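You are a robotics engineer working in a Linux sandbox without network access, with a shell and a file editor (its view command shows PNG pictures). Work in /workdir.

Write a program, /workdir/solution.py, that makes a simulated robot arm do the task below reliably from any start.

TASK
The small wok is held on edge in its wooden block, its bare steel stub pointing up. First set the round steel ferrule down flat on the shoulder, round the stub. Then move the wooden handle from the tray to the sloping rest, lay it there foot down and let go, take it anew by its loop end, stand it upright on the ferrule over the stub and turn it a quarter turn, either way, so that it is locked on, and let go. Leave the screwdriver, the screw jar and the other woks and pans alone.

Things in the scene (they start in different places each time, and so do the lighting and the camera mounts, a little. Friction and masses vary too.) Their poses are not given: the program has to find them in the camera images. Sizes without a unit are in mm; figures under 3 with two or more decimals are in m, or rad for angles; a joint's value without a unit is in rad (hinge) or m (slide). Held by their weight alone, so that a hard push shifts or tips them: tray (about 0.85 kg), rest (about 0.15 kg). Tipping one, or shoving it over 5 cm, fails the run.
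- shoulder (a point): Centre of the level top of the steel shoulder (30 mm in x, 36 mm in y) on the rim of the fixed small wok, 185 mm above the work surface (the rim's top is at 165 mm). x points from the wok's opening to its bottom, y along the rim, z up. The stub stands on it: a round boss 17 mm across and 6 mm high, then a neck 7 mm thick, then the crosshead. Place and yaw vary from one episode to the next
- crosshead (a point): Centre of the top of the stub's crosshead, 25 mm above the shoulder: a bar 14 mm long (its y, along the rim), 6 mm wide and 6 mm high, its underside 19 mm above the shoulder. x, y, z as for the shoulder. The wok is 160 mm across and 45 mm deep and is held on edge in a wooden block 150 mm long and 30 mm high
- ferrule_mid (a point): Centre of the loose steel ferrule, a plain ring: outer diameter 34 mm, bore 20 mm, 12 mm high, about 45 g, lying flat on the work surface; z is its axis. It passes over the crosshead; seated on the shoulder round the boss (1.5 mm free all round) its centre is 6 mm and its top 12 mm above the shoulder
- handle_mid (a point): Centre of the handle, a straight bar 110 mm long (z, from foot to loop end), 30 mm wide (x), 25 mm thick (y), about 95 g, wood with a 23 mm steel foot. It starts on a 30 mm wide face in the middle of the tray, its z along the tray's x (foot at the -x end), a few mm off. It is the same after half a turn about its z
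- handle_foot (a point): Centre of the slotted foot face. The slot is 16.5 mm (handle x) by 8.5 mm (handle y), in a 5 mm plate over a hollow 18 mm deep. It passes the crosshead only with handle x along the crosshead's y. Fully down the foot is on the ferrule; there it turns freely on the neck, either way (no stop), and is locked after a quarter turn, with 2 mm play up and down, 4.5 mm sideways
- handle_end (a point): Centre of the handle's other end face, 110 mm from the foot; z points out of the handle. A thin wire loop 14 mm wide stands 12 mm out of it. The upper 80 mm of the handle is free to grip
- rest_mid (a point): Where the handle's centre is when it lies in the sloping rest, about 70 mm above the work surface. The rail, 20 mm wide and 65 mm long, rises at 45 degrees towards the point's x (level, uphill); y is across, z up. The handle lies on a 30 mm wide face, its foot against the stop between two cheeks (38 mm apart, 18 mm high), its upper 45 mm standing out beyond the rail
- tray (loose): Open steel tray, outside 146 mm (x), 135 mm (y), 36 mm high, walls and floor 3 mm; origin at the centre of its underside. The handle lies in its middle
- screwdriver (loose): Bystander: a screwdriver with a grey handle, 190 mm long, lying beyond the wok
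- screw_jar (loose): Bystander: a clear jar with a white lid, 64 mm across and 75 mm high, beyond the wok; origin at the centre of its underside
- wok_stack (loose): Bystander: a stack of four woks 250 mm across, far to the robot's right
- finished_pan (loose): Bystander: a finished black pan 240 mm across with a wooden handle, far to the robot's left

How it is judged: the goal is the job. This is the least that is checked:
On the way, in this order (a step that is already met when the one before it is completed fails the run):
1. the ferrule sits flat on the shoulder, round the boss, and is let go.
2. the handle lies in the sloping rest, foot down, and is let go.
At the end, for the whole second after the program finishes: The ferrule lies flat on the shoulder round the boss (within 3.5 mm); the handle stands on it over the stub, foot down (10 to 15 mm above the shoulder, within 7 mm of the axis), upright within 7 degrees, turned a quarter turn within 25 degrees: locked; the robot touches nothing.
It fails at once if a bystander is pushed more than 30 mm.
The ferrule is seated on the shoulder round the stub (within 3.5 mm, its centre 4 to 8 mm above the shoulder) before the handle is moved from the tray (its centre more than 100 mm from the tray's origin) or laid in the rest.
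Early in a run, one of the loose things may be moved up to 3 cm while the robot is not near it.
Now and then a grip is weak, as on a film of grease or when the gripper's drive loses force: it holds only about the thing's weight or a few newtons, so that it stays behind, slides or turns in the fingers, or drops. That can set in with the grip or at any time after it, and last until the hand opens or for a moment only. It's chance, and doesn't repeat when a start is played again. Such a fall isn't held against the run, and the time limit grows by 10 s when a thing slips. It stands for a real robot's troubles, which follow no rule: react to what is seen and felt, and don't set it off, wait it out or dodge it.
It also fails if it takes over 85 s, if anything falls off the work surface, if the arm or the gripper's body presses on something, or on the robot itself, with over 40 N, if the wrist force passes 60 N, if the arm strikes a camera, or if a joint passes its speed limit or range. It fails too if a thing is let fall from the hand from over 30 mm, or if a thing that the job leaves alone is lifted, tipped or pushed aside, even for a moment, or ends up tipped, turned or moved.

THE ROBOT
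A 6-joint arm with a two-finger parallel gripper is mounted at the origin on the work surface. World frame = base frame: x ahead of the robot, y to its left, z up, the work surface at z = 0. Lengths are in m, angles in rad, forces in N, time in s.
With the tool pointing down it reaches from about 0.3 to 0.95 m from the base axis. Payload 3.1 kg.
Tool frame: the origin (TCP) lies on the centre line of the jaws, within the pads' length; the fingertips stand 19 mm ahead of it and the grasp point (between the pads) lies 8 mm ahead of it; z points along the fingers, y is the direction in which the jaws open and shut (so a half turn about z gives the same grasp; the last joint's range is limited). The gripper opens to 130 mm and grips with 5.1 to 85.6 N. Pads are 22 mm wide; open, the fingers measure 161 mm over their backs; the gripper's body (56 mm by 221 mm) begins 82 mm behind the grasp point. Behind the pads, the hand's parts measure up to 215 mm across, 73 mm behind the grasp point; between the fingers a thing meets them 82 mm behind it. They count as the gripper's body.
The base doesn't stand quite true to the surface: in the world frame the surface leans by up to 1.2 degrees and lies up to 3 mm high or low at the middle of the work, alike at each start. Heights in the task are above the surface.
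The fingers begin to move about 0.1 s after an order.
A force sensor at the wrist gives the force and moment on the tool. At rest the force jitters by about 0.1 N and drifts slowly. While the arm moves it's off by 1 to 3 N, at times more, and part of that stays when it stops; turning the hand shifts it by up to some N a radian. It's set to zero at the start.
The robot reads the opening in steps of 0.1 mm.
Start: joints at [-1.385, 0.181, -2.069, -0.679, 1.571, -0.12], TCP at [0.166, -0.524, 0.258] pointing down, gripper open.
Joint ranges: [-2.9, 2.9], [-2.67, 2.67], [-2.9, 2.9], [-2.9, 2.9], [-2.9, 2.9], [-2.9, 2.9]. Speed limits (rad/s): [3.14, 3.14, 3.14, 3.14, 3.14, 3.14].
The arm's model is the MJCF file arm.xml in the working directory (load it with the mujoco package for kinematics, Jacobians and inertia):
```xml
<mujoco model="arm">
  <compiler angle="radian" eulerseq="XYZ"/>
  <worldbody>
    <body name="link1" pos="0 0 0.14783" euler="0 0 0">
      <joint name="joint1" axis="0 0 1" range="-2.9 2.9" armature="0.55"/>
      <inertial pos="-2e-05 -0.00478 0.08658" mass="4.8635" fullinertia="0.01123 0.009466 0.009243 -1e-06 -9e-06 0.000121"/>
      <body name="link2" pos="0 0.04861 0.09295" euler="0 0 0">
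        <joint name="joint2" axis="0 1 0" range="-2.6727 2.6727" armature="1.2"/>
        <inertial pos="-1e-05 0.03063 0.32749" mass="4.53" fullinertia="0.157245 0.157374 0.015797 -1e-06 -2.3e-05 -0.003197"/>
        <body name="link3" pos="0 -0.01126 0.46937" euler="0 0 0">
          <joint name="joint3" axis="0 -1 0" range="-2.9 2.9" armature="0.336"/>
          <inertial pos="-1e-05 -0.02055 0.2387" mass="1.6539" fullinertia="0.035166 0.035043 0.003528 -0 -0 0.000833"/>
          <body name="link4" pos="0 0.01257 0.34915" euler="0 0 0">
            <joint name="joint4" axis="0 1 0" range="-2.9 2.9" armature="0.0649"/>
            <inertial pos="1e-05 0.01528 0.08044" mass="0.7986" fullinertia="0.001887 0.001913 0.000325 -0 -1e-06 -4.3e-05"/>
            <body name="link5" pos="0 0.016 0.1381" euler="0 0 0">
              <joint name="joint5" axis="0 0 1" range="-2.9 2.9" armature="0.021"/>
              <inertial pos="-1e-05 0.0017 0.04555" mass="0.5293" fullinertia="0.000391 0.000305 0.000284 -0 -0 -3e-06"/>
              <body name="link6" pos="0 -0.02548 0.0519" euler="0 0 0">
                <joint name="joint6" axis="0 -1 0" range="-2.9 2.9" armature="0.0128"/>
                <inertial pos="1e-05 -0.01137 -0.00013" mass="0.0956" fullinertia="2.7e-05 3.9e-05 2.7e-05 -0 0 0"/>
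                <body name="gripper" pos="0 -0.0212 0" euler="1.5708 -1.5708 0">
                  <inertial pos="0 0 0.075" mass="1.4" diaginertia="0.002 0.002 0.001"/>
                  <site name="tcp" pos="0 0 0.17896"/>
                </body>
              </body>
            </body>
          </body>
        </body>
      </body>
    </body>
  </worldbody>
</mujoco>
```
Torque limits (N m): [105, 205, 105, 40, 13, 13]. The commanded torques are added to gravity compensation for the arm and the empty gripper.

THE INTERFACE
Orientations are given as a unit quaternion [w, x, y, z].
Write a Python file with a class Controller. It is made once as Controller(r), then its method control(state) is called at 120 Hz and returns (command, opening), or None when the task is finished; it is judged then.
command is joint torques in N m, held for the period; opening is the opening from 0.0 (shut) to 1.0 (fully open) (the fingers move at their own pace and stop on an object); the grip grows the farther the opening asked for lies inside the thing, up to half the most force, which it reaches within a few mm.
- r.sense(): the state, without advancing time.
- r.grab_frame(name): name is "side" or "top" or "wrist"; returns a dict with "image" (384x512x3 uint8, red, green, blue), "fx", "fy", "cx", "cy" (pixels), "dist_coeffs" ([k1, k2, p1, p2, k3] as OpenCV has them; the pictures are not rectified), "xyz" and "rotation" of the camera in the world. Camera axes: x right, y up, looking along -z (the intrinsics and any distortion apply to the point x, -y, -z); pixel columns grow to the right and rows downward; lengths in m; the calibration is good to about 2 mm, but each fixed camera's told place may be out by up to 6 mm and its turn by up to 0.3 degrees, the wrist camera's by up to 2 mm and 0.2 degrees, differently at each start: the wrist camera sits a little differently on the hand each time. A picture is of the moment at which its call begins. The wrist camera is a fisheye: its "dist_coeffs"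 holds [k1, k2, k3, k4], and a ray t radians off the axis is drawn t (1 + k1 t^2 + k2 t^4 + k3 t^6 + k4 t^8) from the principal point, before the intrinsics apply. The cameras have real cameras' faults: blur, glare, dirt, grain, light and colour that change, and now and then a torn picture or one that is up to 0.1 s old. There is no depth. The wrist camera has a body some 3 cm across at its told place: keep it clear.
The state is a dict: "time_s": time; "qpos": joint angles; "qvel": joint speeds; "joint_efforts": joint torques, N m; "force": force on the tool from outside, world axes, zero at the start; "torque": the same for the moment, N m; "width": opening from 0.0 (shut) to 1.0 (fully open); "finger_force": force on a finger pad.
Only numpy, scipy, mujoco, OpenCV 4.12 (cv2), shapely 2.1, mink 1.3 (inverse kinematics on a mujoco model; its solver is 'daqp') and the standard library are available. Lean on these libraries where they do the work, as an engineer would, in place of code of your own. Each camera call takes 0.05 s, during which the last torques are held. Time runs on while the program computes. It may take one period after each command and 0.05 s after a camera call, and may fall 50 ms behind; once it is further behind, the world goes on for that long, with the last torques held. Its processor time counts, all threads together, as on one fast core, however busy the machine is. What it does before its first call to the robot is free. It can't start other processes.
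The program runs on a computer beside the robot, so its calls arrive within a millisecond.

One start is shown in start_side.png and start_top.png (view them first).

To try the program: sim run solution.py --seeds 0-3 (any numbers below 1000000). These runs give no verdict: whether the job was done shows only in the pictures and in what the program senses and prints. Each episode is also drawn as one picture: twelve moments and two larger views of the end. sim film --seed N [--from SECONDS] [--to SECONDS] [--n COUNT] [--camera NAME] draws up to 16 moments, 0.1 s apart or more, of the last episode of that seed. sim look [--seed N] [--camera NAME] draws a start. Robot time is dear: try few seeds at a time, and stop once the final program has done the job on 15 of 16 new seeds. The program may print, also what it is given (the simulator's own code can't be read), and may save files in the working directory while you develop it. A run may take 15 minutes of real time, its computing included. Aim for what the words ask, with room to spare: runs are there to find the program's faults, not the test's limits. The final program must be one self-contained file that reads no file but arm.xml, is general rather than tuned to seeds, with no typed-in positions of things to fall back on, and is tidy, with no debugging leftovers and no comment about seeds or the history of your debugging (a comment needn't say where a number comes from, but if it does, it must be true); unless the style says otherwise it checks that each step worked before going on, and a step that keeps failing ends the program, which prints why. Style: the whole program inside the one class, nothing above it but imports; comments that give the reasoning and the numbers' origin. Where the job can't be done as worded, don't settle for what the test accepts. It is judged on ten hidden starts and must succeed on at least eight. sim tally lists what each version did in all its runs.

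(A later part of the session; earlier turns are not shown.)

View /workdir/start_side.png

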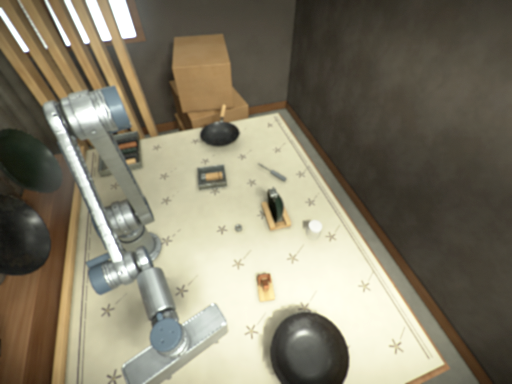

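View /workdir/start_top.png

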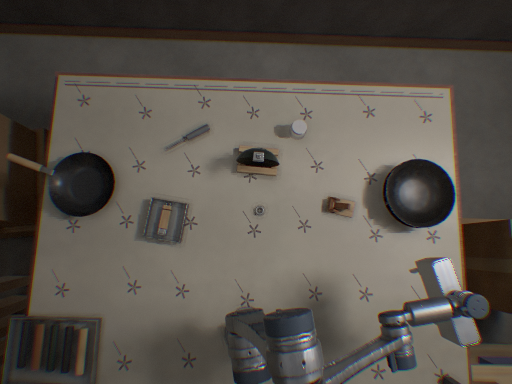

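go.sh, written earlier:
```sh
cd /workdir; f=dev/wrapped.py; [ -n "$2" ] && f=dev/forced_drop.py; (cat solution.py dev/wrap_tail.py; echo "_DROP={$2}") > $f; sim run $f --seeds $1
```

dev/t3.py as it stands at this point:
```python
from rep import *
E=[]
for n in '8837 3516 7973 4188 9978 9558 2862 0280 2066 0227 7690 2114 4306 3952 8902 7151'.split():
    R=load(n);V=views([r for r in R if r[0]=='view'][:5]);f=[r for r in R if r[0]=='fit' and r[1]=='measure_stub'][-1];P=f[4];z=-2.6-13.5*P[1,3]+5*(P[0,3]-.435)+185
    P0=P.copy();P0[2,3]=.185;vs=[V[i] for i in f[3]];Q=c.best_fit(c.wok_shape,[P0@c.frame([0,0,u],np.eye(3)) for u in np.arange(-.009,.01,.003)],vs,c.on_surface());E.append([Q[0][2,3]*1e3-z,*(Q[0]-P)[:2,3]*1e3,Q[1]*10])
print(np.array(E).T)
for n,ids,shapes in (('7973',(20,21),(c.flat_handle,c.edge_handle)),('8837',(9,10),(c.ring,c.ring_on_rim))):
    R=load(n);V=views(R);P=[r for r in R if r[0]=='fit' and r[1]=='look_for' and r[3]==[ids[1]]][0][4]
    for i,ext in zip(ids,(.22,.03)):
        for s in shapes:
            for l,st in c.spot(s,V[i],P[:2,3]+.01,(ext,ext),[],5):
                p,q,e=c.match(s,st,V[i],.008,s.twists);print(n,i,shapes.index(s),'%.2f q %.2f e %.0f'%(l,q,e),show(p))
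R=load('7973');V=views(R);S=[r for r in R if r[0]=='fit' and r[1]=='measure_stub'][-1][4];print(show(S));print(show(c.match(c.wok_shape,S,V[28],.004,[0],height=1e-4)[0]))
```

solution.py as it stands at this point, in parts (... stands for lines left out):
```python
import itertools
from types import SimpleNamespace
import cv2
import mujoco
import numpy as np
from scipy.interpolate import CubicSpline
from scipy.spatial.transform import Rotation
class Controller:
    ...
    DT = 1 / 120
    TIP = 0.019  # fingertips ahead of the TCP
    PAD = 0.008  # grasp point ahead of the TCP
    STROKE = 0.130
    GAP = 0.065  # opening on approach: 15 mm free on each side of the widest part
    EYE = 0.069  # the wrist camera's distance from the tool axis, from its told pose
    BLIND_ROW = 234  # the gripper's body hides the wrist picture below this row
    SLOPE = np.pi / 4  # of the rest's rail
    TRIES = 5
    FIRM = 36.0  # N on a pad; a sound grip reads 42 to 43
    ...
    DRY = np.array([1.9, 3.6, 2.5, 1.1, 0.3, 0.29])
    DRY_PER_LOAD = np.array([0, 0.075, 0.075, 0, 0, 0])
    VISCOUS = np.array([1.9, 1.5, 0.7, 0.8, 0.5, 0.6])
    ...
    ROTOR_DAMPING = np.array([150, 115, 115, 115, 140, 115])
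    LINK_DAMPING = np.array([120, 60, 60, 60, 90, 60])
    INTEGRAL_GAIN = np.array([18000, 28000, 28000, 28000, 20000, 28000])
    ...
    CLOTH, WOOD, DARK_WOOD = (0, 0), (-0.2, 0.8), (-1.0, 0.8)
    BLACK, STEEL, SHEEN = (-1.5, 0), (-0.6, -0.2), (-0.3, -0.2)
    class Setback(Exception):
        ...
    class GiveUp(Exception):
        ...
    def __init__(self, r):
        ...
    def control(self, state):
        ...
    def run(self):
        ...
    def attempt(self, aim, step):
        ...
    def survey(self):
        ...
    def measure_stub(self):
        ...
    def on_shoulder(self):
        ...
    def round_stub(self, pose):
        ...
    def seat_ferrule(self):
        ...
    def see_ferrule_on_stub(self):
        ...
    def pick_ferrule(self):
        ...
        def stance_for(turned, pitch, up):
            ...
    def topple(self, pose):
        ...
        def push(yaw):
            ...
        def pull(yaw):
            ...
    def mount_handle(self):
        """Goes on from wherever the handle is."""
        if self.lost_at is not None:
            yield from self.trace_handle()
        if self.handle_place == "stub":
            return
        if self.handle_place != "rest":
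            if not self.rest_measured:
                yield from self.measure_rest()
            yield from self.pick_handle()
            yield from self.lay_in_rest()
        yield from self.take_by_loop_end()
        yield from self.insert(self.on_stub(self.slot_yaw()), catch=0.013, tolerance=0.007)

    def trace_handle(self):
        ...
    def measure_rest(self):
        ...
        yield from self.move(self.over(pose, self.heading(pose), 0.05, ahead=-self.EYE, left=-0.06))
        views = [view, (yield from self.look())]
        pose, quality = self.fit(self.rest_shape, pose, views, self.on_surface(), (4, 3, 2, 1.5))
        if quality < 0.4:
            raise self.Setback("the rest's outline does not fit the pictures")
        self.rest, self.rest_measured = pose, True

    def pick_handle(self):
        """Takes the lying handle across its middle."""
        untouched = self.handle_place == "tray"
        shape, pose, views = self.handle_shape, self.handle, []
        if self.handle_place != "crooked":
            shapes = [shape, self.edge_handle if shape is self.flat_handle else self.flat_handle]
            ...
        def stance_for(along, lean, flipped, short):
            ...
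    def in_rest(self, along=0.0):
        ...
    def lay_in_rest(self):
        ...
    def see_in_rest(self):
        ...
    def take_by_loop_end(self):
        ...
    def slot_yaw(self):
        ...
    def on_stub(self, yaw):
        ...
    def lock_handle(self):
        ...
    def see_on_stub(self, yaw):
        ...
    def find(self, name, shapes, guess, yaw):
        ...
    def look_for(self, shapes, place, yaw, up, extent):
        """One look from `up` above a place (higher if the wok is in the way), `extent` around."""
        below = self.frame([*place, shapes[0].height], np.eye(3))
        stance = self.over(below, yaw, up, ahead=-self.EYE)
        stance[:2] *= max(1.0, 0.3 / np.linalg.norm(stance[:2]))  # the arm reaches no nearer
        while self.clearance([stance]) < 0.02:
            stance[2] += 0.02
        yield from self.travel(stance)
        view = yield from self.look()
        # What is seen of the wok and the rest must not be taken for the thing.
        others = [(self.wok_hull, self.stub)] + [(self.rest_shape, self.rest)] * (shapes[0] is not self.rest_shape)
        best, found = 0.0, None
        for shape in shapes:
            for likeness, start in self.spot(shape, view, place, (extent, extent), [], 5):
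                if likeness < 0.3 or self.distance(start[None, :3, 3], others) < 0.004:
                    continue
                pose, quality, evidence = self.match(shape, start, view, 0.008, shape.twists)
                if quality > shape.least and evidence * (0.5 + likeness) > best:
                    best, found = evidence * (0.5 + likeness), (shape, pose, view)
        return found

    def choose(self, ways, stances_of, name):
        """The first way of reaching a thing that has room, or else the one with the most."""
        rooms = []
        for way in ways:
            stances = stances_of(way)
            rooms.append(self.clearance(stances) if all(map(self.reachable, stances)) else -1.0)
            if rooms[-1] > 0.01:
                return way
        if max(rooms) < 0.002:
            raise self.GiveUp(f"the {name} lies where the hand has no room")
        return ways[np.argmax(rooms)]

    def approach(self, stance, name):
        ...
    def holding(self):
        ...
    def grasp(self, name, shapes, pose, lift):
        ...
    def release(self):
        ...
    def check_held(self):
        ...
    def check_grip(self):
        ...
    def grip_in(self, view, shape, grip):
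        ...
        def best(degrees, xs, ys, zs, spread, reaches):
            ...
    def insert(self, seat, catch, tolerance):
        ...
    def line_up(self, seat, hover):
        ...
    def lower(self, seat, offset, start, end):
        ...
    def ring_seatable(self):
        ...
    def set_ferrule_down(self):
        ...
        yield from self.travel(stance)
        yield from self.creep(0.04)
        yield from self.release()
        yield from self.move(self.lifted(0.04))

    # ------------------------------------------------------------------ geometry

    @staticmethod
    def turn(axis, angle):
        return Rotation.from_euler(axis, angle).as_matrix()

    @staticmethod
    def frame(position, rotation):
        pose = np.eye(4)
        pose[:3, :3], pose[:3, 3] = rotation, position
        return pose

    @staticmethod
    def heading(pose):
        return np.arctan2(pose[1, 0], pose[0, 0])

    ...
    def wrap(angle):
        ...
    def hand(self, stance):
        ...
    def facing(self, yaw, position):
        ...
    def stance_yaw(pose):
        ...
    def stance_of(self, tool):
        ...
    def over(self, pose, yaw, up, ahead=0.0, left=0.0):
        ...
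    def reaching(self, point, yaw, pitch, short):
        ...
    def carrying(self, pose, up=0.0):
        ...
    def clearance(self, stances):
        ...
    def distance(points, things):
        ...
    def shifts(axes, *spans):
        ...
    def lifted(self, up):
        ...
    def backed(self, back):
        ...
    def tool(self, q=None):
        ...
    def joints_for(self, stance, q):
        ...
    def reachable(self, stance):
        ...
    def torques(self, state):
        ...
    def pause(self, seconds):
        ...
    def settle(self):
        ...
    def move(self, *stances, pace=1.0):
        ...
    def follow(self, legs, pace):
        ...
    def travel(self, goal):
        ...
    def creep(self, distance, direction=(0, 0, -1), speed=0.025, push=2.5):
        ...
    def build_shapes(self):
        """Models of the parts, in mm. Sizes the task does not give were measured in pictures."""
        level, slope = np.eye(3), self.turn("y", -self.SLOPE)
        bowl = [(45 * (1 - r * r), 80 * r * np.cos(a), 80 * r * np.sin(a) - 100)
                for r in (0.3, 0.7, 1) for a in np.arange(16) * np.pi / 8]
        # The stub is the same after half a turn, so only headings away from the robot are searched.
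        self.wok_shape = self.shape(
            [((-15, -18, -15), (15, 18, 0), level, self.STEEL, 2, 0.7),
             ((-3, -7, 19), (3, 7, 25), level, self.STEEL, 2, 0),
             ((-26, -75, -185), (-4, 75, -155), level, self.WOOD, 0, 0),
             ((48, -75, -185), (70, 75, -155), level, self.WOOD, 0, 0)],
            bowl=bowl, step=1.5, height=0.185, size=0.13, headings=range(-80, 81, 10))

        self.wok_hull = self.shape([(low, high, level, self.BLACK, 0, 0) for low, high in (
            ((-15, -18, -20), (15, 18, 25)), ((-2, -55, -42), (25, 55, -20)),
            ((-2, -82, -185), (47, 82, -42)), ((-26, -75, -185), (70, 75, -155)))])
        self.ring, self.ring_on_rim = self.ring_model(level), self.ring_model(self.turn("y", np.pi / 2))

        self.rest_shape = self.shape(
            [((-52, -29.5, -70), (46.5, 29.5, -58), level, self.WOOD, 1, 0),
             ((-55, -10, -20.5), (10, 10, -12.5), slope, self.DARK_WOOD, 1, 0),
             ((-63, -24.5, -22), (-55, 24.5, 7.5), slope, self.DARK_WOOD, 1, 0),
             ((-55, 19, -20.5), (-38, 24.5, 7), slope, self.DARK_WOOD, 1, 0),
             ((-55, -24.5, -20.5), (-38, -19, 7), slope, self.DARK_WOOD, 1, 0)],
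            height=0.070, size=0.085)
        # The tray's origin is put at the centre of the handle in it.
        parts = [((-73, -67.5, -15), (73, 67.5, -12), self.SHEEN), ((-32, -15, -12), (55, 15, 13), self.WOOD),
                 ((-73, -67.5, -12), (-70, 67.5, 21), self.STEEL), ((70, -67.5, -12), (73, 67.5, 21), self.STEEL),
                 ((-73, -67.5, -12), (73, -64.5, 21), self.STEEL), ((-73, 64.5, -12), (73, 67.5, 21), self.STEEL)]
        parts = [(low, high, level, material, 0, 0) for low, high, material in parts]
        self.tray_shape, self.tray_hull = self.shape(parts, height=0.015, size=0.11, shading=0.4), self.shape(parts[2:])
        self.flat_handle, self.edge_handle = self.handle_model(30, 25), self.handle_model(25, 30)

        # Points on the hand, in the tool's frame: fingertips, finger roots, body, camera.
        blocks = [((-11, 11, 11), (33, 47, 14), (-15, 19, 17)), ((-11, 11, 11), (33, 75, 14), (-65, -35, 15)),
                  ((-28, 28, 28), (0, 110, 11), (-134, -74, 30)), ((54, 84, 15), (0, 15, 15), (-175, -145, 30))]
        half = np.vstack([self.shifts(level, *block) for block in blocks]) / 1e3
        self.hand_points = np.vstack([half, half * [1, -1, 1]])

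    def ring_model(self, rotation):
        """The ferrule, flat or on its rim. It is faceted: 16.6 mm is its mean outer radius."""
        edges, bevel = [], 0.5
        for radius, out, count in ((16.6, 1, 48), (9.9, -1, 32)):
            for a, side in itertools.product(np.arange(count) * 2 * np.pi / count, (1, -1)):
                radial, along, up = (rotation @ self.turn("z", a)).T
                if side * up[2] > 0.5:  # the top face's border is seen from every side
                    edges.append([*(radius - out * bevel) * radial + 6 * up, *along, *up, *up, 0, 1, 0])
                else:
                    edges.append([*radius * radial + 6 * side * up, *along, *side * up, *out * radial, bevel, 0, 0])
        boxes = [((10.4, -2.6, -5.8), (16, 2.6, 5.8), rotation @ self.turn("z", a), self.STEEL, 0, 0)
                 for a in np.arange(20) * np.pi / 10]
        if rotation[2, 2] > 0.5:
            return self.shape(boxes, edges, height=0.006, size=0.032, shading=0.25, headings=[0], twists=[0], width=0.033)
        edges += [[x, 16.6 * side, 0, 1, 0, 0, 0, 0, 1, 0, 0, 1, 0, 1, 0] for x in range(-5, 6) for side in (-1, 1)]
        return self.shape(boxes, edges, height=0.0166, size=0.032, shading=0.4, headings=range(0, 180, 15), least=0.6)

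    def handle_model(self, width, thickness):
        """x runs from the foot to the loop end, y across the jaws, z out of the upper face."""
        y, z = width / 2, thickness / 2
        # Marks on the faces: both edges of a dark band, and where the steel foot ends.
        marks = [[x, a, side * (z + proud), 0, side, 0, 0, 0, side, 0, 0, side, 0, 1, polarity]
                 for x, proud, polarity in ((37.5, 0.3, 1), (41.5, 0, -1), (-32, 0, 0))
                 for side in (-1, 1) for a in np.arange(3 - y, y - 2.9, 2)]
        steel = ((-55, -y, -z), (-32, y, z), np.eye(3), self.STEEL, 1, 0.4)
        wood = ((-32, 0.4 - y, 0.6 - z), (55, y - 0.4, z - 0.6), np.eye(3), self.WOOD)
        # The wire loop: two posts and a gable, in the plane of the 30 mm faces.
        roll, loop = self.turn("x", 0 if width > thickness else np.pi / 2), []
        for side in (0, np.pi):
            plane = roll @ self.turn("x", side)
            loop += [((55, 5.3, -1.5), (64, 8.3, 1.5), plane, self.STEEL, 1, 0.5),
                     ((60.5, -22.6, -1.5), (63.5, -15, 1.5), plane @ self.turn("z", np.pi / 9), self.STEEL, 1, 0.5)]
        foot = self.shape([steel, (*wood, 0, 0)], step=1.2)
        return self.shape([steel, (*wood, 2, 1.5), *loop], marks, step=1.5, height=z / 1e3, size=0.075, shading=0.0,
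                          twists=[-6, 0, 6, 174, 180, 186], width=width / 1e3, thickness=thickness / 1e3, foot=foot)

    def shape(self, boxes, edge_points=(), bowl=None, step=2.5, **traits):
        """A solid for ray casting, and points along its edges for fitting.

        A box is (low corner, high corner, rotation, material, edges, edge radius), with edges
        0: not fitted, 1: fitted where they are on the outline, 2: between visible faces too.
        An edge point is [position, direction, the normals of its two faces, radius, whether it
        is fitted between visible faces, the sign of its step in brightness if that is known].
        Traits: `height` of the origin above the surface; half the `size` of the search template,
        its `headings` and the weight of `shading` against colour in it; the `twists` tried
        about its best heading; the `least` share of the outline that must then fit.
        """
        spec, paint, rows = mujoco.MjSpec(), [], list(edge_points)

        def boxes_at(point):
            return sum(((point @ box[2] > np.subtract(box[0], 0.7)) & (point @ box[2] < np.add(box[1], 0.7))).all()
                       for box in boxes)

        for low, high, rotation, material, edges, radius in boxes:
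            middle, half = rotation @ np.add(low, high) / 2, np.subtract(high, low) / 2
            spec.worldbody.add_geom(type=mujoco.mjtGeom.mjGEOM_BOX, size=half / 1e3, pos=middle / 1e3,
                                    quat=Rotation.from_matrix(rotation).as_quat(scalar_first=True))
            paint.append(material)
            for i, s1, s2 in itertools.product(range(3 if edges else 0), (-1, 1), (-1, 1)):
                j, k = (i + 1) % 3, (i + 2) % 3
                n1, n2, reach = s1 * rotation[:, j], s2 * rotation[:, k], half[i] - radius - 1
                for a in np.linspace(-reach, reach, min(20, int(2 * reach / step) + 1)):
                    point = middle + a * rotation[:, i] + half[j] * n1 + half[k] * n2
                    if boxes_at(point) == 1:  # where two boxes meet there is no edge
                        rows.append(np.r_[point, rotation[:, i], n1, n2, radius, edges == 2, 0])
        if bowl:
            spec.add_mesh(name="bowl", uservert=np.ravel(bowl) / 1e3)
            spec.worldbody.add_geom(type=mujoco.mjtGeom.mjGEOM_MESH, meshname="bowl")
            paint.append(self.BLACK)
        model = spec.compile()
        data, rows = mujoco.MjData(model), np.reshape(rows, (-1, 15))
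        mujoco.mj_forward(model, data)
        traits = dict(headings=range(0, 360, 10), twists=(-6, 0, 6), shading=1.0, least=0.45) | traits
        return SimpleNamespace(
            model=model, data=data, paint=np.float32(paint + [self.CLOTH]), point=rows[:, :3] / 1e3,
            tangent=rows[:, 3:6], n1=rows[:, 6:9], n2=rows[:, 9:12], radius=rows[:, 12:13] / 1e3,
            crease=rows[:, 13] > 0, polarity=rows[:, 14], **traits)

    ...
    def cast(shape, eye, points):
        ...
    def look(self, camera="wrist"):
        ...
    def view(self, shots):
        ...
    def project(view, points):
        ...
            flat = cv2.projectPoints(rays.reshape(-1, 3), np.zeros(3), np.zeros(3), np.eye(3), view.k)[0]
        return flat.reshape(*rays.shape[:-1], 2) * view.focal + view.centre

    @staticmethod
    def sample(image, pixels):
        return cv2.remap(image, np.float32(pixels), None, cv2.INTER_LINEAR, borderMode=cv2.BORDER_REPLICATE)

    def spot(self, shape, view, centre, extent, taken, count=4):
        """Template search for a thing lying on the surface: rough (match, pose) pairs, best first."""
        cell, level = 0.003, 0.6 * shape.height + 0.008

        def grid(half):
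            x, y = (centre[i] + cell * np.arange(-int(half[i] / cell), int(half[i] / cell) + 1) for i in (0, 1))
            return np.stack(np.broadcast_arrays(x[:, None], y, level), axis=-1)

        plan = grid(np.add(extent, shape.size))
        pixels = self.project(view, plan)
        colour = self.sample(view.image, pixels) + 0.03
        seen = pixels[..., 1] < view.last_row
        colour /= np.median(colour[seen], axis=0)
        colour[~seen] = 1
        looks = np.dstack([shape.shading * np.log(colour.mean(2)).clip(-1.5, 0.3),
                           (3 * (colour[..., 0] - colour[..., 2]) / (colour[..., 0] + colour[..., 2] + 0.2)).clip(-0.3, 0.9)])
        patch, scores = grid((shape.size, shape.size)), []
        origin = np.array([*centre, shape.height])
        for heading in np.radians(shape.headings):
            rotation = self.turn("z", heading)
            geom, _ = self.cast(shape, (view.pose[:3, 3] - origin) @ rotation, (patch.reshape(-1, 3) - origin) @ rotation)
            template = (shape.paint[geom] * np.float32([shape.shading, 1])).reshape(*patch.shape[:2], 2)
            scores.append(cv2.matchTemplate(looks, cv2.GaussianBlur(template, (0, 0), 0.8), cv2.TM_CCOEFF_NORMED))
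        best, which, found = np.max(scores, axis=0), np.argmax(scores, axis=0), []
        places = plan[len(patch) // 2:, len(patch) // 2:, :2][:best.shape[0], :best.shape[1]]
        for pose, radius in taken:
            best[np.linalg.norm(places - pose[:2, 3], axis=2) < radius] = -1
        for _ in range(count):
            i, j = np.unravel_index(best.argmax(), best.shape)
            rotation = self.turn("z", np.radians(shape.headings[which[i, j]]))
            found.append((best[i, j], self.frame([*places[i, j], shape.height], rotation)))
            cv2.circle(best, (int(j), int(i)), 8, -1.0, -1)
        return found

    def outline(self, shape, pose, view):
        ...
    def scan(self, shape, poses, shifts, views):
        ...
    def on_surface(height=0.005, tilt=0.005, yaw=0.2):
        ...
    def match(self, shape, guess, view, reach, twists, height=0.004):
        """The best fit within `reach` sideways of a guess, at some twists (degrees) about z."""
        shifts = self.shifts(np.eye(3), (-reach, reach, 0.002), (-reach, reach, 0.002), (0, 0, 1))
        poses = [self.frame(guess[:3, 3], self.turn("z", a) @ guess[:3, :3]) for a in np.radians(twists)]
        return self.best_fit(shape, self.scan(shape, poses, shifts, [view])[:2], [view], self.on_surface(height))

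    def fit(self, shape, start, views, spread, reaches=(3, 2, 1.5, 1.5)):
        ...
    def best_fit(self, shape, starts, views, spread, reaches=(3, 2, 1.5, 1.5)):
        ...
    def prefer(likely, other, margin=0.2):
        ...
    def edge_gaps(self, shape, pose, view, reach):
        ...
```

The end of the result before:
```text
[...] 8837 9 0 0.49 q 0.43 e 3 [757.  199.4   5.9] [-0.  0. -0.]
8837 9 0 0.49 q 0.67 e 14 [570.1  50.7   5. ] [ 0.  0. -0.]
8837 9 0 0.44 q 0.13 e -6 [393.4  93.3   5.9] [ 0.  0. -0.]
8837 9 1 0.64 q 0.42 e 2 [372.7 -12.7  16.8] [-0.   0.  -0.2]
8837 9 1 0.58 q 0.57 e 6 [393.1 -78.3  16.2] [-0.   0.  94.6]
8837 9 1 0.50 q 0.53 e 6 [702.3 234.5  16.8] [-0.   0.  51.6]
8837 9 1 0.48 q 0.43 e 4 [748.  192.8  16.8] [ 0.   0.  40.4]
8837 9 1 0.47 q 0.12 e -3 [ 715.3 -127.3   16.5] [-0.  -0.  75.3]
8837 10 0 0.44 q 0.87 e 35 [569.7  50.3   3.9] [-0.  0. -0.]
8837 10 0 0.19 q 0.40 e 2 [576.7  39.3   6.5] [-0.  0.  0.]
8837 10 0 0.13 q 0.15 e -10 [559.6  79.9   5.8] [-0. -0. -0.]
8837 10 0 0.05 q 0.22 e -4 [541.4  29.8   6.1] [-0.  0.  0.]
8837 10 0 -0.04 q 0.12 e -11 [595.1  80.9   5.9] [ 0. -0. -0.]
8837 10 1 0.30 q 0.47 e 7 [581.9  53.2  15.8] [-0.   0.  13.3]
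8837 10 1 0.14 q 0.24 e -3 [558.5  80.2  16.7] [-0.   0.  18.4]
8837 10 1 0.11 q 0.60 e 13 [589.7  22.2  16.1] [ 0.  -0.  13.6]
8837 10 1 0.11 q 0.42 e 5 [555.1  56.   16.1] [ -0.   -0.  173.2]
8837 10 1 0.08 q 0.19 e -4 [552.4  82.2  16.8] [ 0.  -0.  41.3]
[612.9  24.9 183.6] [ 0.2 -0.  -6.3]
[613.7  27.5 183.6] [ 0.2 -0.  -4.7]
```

```bash
cd /workdir; python - <<'E'
exec(open('dev/ed.py').read())
rep('''        self.wok_shape = self.shape(
            [((-15, -18, -15), (15, 18, 0), level, self.STEEL, 2, 0.7),''','''        # Of the shoulder only the top's border is fitted, inside its bevel; the sides are too dark.
        border = [[*point, 0, *along, 0, 0, 0, 1, 0, 0, 1, 0, 1, 0] for side in (-1, 1) for a in np.linspace(-1, 1, 18)
                  for point, along in (((14.7 * side, 16 * a), (0, 1)), ((13 * a, 17.7 * side), (1, 0)))]
        self.wok_shape = self.shape(
            [((-15, -18, -13), (15, 18, 0), level, self.STEEL, 0, 0),''')
rep("            bowl=bowl, step=1.5","            border, bowl, step=1.5")
between("            for likeness, start in self.spot(shape, view, place","    def choose",'''            for likeness, start in self.spot(shape, view, place, (extent, extent), [], shape.candidates):
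                if likeness < 0.25 or self.distance(start[None, :3, 3], others) < 0.004:
                    continue
                for flip in shape.flips:
                    pose, quality, evidence = self.match(shape, start, view, shape.reach, np.add(shape.twists, flip))
                    if quality > shape.least and evidence > best and self.foot_is_steel(shape, pose, view):
                        best, found = evidence, (shape, pose, view)
        return found

    def foot_is_steel(self, shape, pose, view):
        """For a handle, whether the colours agree on which end is which; its outline barely tells."""
        if shape.foot is None:
            return True
        points = np.array([[(x, y, shape.thickness / 2) for x in xs for y in (-0.007, 0, 0.007)]
                           for xs in (np.linspace(-0.028, 0.032, 6), np.linspace(-0.051, -0.036, 6))])
        wood, steel = self.redness(self.sample(view.image, self.project(view, points @ pose[:3, :3].T + pose[:3, 3]))).mean(1)
        return wood - steel > 0.15

''')
rep('''        looks = np.dstack([shape.shading * np.log(colour.mean(2)).clip(-1.5, 0.3),
                           (3 * (colour[..., 0] - colour[..., 2]) / (colour[..., 0] + colour[..., 2] + 0.2)).clip(-0.3, 0.9)])
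''','''        looks = np.dstack([shape.shading * np.log(colour.mean(2)).clip(-1.5, 0.3), self.redness(colour).clip(-0.3, 0.9)])
''')
rep('''    def spot(self''','''    @staticmethod
    def redness(colour):
        return 3 * (colour[..., 0] - colour[..., 2]) / (colour[..., 0] + colour[..., 2] + 0.2)

    def spot(self''')
rep("taken, count=4):","taken, count):")
rep('''        """The best fit within `reach` sideways of a guess, at some twists (degrees) about z."""
        shifts = self.shifts(np.eye(3), (-reach, reach, 0.002), (-reach, reach, 0.002), (0, 0, 1))
''','''        """The best fit within `reach` (or reach along, across) of a guess, at twists in degrees."""
        spans = [(-far, far, 0.002) for far in np.broadcast_to(reach, 2)]
        shifts = self.shifts(self.turn("z", self.heading(guess)), *spans, (0, 0, 1))
''')
rep("traits = dict(headings=range(0, 360, 10), twists=(-6, 0, 6), shading=1.0, least=0.45) | traits","traits = dict(headings=range(0, 360, 10), shading=1.0, candidates=3, reach=0.008, twists=(-6, 0, 6),\n                      flips=(0,), least=0.45, foot=None) | traits")
rep("twists=[-6, 0, 6, 174, 180, 186], width","reach=(0.028, 0.004), flips=(0, 180), width")
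rep("headings=[0], twists=[0], width=0.033)","headings=[0],\n                              candidates=8, twists=[0], least=0.52, width=0.033)")
rep("least=0.6)","least=0.65)")
rep('''its `headings` and the weight of `shading` against colour in it; the `twists` tried
        about its best heading; the `least` share of the outline that must then fit.''','''its `headings`, the weight of `shading` against colour in it and how many `candidates` it
        gives; the `reach`, `twists` and `flips` tried about each; the `least` share that must fit.''')
save()
E
sed -i 's/for l,st in c.spot.*/for l,st in c.spot(s,V[i],P[:2,3]+.01,(ext,ext),[],s.candidates):\n              for fl in s.flips:/; s/p,q,e=c.match(s,st,V\[i\],.008,s.twists);print(/p,q,e=c.match(s,st,V[i],s.reach,np.add(s.twists,fl));q>.45 and print(c.foot_is_steel(s,p,V[i]),/' dev/t3.py
cat >> dev/t3.py <<'E'
o=[]
for n in '8837 3516 7973 4188 9978 9558 2862 0280 2066 0227 7690 2114 4306 3952 8902 7151'.split():
    R=load(n);f=[r for r in R if r[0]=='fit' and r[1]=='pick_handle'][0];v=views([r for r in R if r[0]=='view' and r[1]==f[3][0]])[f[3][0]];pose=f[4]
    points = np.array([[(x, y, .0125) for x in xs for y in (-0.007, 0, 0.007)] for xs in (np.linspace(-0.028, 0.032, 6), np.linspace(-0.051, -0.036, 6))])
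    w,s=c.redness(c.sample(v.image,c.project(v,points @ pose[:3, :3].T + pose[:3, 3]))).mean(1);o.append(round(float(w-s),2))
print(o)
E
python dev/t3.py
```

```text
[[ 0.4 -0.7  2.   1.2  0.8  0.8  2.3  1.4  1.9 -0.1  0.5  0.6  0.7 -0.5  2.7  1.4]
 [ 0.  -0.  -0.  -0.   0.   0.   0.1  0.1  0.1  0.   0.   0.   0.2  0.   0.1 -0. ]
 [-0.  -0.2 -0.   0.2 -0.  -0.  -0.   0.  -0.   0.1  0.2 -0.1  0.  -0.  -0.   0.2]
 [ 6.8  6.6  7.8  7.7  7.7  8.   7.8  7.2  8.1  7.7  8.1  7.8  7.3  8.3  6.6  8. ]]
True 7973 20 0 0.79 q 0.55 e 20 [582.3 142.4  12.9] [   0.     0.  -110.7]
True 7973 20 0 0.79 q 0.69 e 20 [580.6 137.3   9. ] [ 0.   0.  68.7]
True 7973 20 0 0.71 q 0.67 e 20 [580.6 137.3   8.9] [-0.   0.  68.7]
False 7973 20 0 0.71 q 0.53 e 18 [587.7 140.7  12.4] [   0.     0.  -106.6]
False 7973 20 1 0.83 q 0.55 e 21 [596.2   4.2  14.5] [-0.  -0.  84.2]
False 7973 20 1 0.83 q 0.52 e 16 [594.7  -9.2  14.2] [  0.    0.  -95.8]
True 7973 20 1 0.80 q 0.62 e 18 [584.2 140.4  15.3] [   0.    -0.  -109.8]
True 7973 20 1 0.80 q 0.60 e 17 [582.7 135.1  10. ] [ 0.   0.  68.9]
True 7973 20 1 0.73 q 0.60 e 16 [582.7 134.9  10.2] [ 0.   0.  68.9]
True 7973 20 1 0.73 q 0.62 e 18 [584.4 140.3  15.1] [   0.    -0.  -109.9]
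False 7973 21 0 0.78 q 0.63 e 28 [583.7 139.8   5.4] [   0.    -0.  -108.7]
True 7973 21 0 0.78 q 0.63 e 26 [582.  132.6  14.6] [-0.   0.  69.4]
True 7973 21 0 0.70 q 0.62 e 26 [582.1 132.7  14.5] [-0.   0.  69.4]
False 7973 21 0 0.70 q 0.64 e 28 [583.6 139.9   5.1] [   0.    -0.  -109.2]
True 7973 21 1 0.79 q 0.63 e 22 [585.4 141.5  15.7] [   0.     0.  -108.7]
True 7973 21 1 0.79 q 0.66 e 26 [582.3 132.6  13.8] [ 0.  -0.  70.2]
True 7973 21 1 0.70 q 0.67 e 29 [580.3 133.3  14. ] [-0.  -0.  69.9]
True 7973 21 1 0.70 q 0.63 e 22 [585.2 141.6  16. ] [   0.     0.  -108.8]
False 7973 21 1 0.66 q 0.47 e 11 [589.  158.   14.4] [ 0.  -0.  69.6]
True 8837 9 0 0.49 q 0.67 e 14 [570.1  50.7   5. ] [ 0.  0. -0.]
True 8837 9 0 0.41 q 0.48 e 5 [708.1 243.1   6.3] [ 0.  0. -0.]
True 8837 9 1 0.58 q 0.57 e 6 [393.1 -78.3  16.2] [-0.   0.  94.6]
True 8837 9 1 0.50 q 0.52 e 6 [702.3 234.4  16.9] [-0.   0.  51.6]
True 8837 10 0 0.44 q 0.87 e 35 [569.7  50.3   3.9] [-0.  0. -0.]
True 8837 10 1 0.30 q 0.47 e 7 [581.9  53.2  15.8] [-0.   0.  13.3]
True 8837 10 1 0.11 q 0.60 e 13 [589.7  22.1  16.2] [ 0.  -0.  13.7]
[612.9  24.9 183.6] [ 0.2 -0.  -6.3]
[614.1  26.7 183.6] [ 0.2 -0.  -3.5]
[0.65, 0.69, 0.67, 0.59, 0.86, 0.67, 0.85, 0.73, 0.74, 0.63, 0.8, 0.75, 0.68, 0.72, 0.5, 0.89]
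```

```bash
cd /workdir; python - <<'E'
exec(open('dev/ed.py').read())
between("        points = np.array([[(x, y, shape.thickness","    def choose",'''        xs = [-0.05, -0.044, -0.038, *np.linspace(-0.025, 0.03, 7)]  # three rows on steel, the others on wood
        points = np.array([[(x, y, shape.thickness / 2) for y in (-0.007, 0, 0.007)] for x in xs])
        rows = self.redness(self.sample(view.image, self.project(view, points @ pose[:3, :3].T + pose[:3, 3]))).mean(1)
        return np.median(rows[3:]) - rows[:3].max() > 0.22

''')
save()
E
python dev/t3.py | grep 7973 | grep True; bash dev/go.sh 17 "2:2.5"; bash dev/go.sh 18 "1:1.8";  bash dev/go.sh 19 "3:1.7"; bash dev/go.sh 20 "2:3.6"
```

```text
True 7973 20 0 0.79 q 0.69 e 20 [580.6 137.3   9. ] [ 0.   0.  68.7]
True 7973 20 0 0.71 q 0.67 e 20 [580.6 137.3   8.9] [-0.   0.  68.7]
True 7973 20 1 0.80 q 0.60 e 17 [582.7 135.1  10. ] [ 0.   0.  68.9]
True 7973 20 1 0.73 q 0.60 e 16 [582.7 134.9  10.2] [ 0.   0.  68.9]
True 7973 21 0 0.78 q 0.63 e 26 [582.  132.6  14.6] [-0.   0.  69.4]
True 7973 21 0 0.70 q 0.62 e 26 [582.1 132.7  14.5] [-0.   0.  69.4]
True 7973 21 1 0.79 q 0.66 e 26 [582.3 132.6  13.8] [ 0.  -0.  70.2]
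True 7973 21 1 0.70 q 0.67 e 29 [580.3 133.3  14. ] [-0.  -0.  69.9]
seed 17: ran (60.73 s, 3.55 s of it while the program computed)
  peaks (forces smoothed over 0.04 s; joint_speed as a share of its limit): {'wrist_N': 6.67, 'joint_speed': 0.67}
  printed:
    data/r7301.pk
      lower -1.1
    30.0 s, trying to stand the handle on the stub: the handle slipped out of the hand
      lower 0.4
    Done at 59.2 s: the handle is locked on.
seed 17 drawn, picture: /workdir/pics/film_24_17.png
1 run
seed 18: ran (57.94 s, 3.11 s of it while the program computed)
  peaks (forces smoothed over 0.04 s; joint_speed as a share of its limit): {'wrist_N': 8.04, 'joint_speed': 0.69}
  printed:
    data/r6398.pk
    12.5 s, trying to seat the ferrule: the ferrule slipped out of the hand
      lower -0.6
      lower 0.3
    Done at 56.4 s: the handle is locked on.
seed 18 drawn, picture: /workdir/pics/film_25_18.png
1 run
seed 19: ran (86.13 s, 5.44 s of it while the program computed)
  peaks (forces smoothed over 0.04 s; joint_speed as a share of its limit): {'wrist_N': 8.39, 'joint_speed': 0.69}
  printed:
    data/r8342.pk
      lower 0.6
    41.9 s, trying to stand the handle on the stub: the handle slipped out of the hand
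    49.3 s, trying to stand the handle on the stub: the fingers shut to 0 mm, not on the handle
      lower 1.2
    Done at 84.7 s: the handle is locked on.
seed 19 drawn, picture: /workdir/pics/film_26_19.png
1 run
seed 20: stopped at 8.89 s: the force at the wrist passed 60 N (8.89 s, 0.85 s of it while the program computed)
  peaks (forces smoothed over 0.04 s; joint_speed as a share of its limit): {'wrist_N': 63.19, 'joint_speed': 0.67}
  printed:
    data/r4850.pk
seed 20 drawn, picture: /workdir/pics/film_27_20.png
1 run
```

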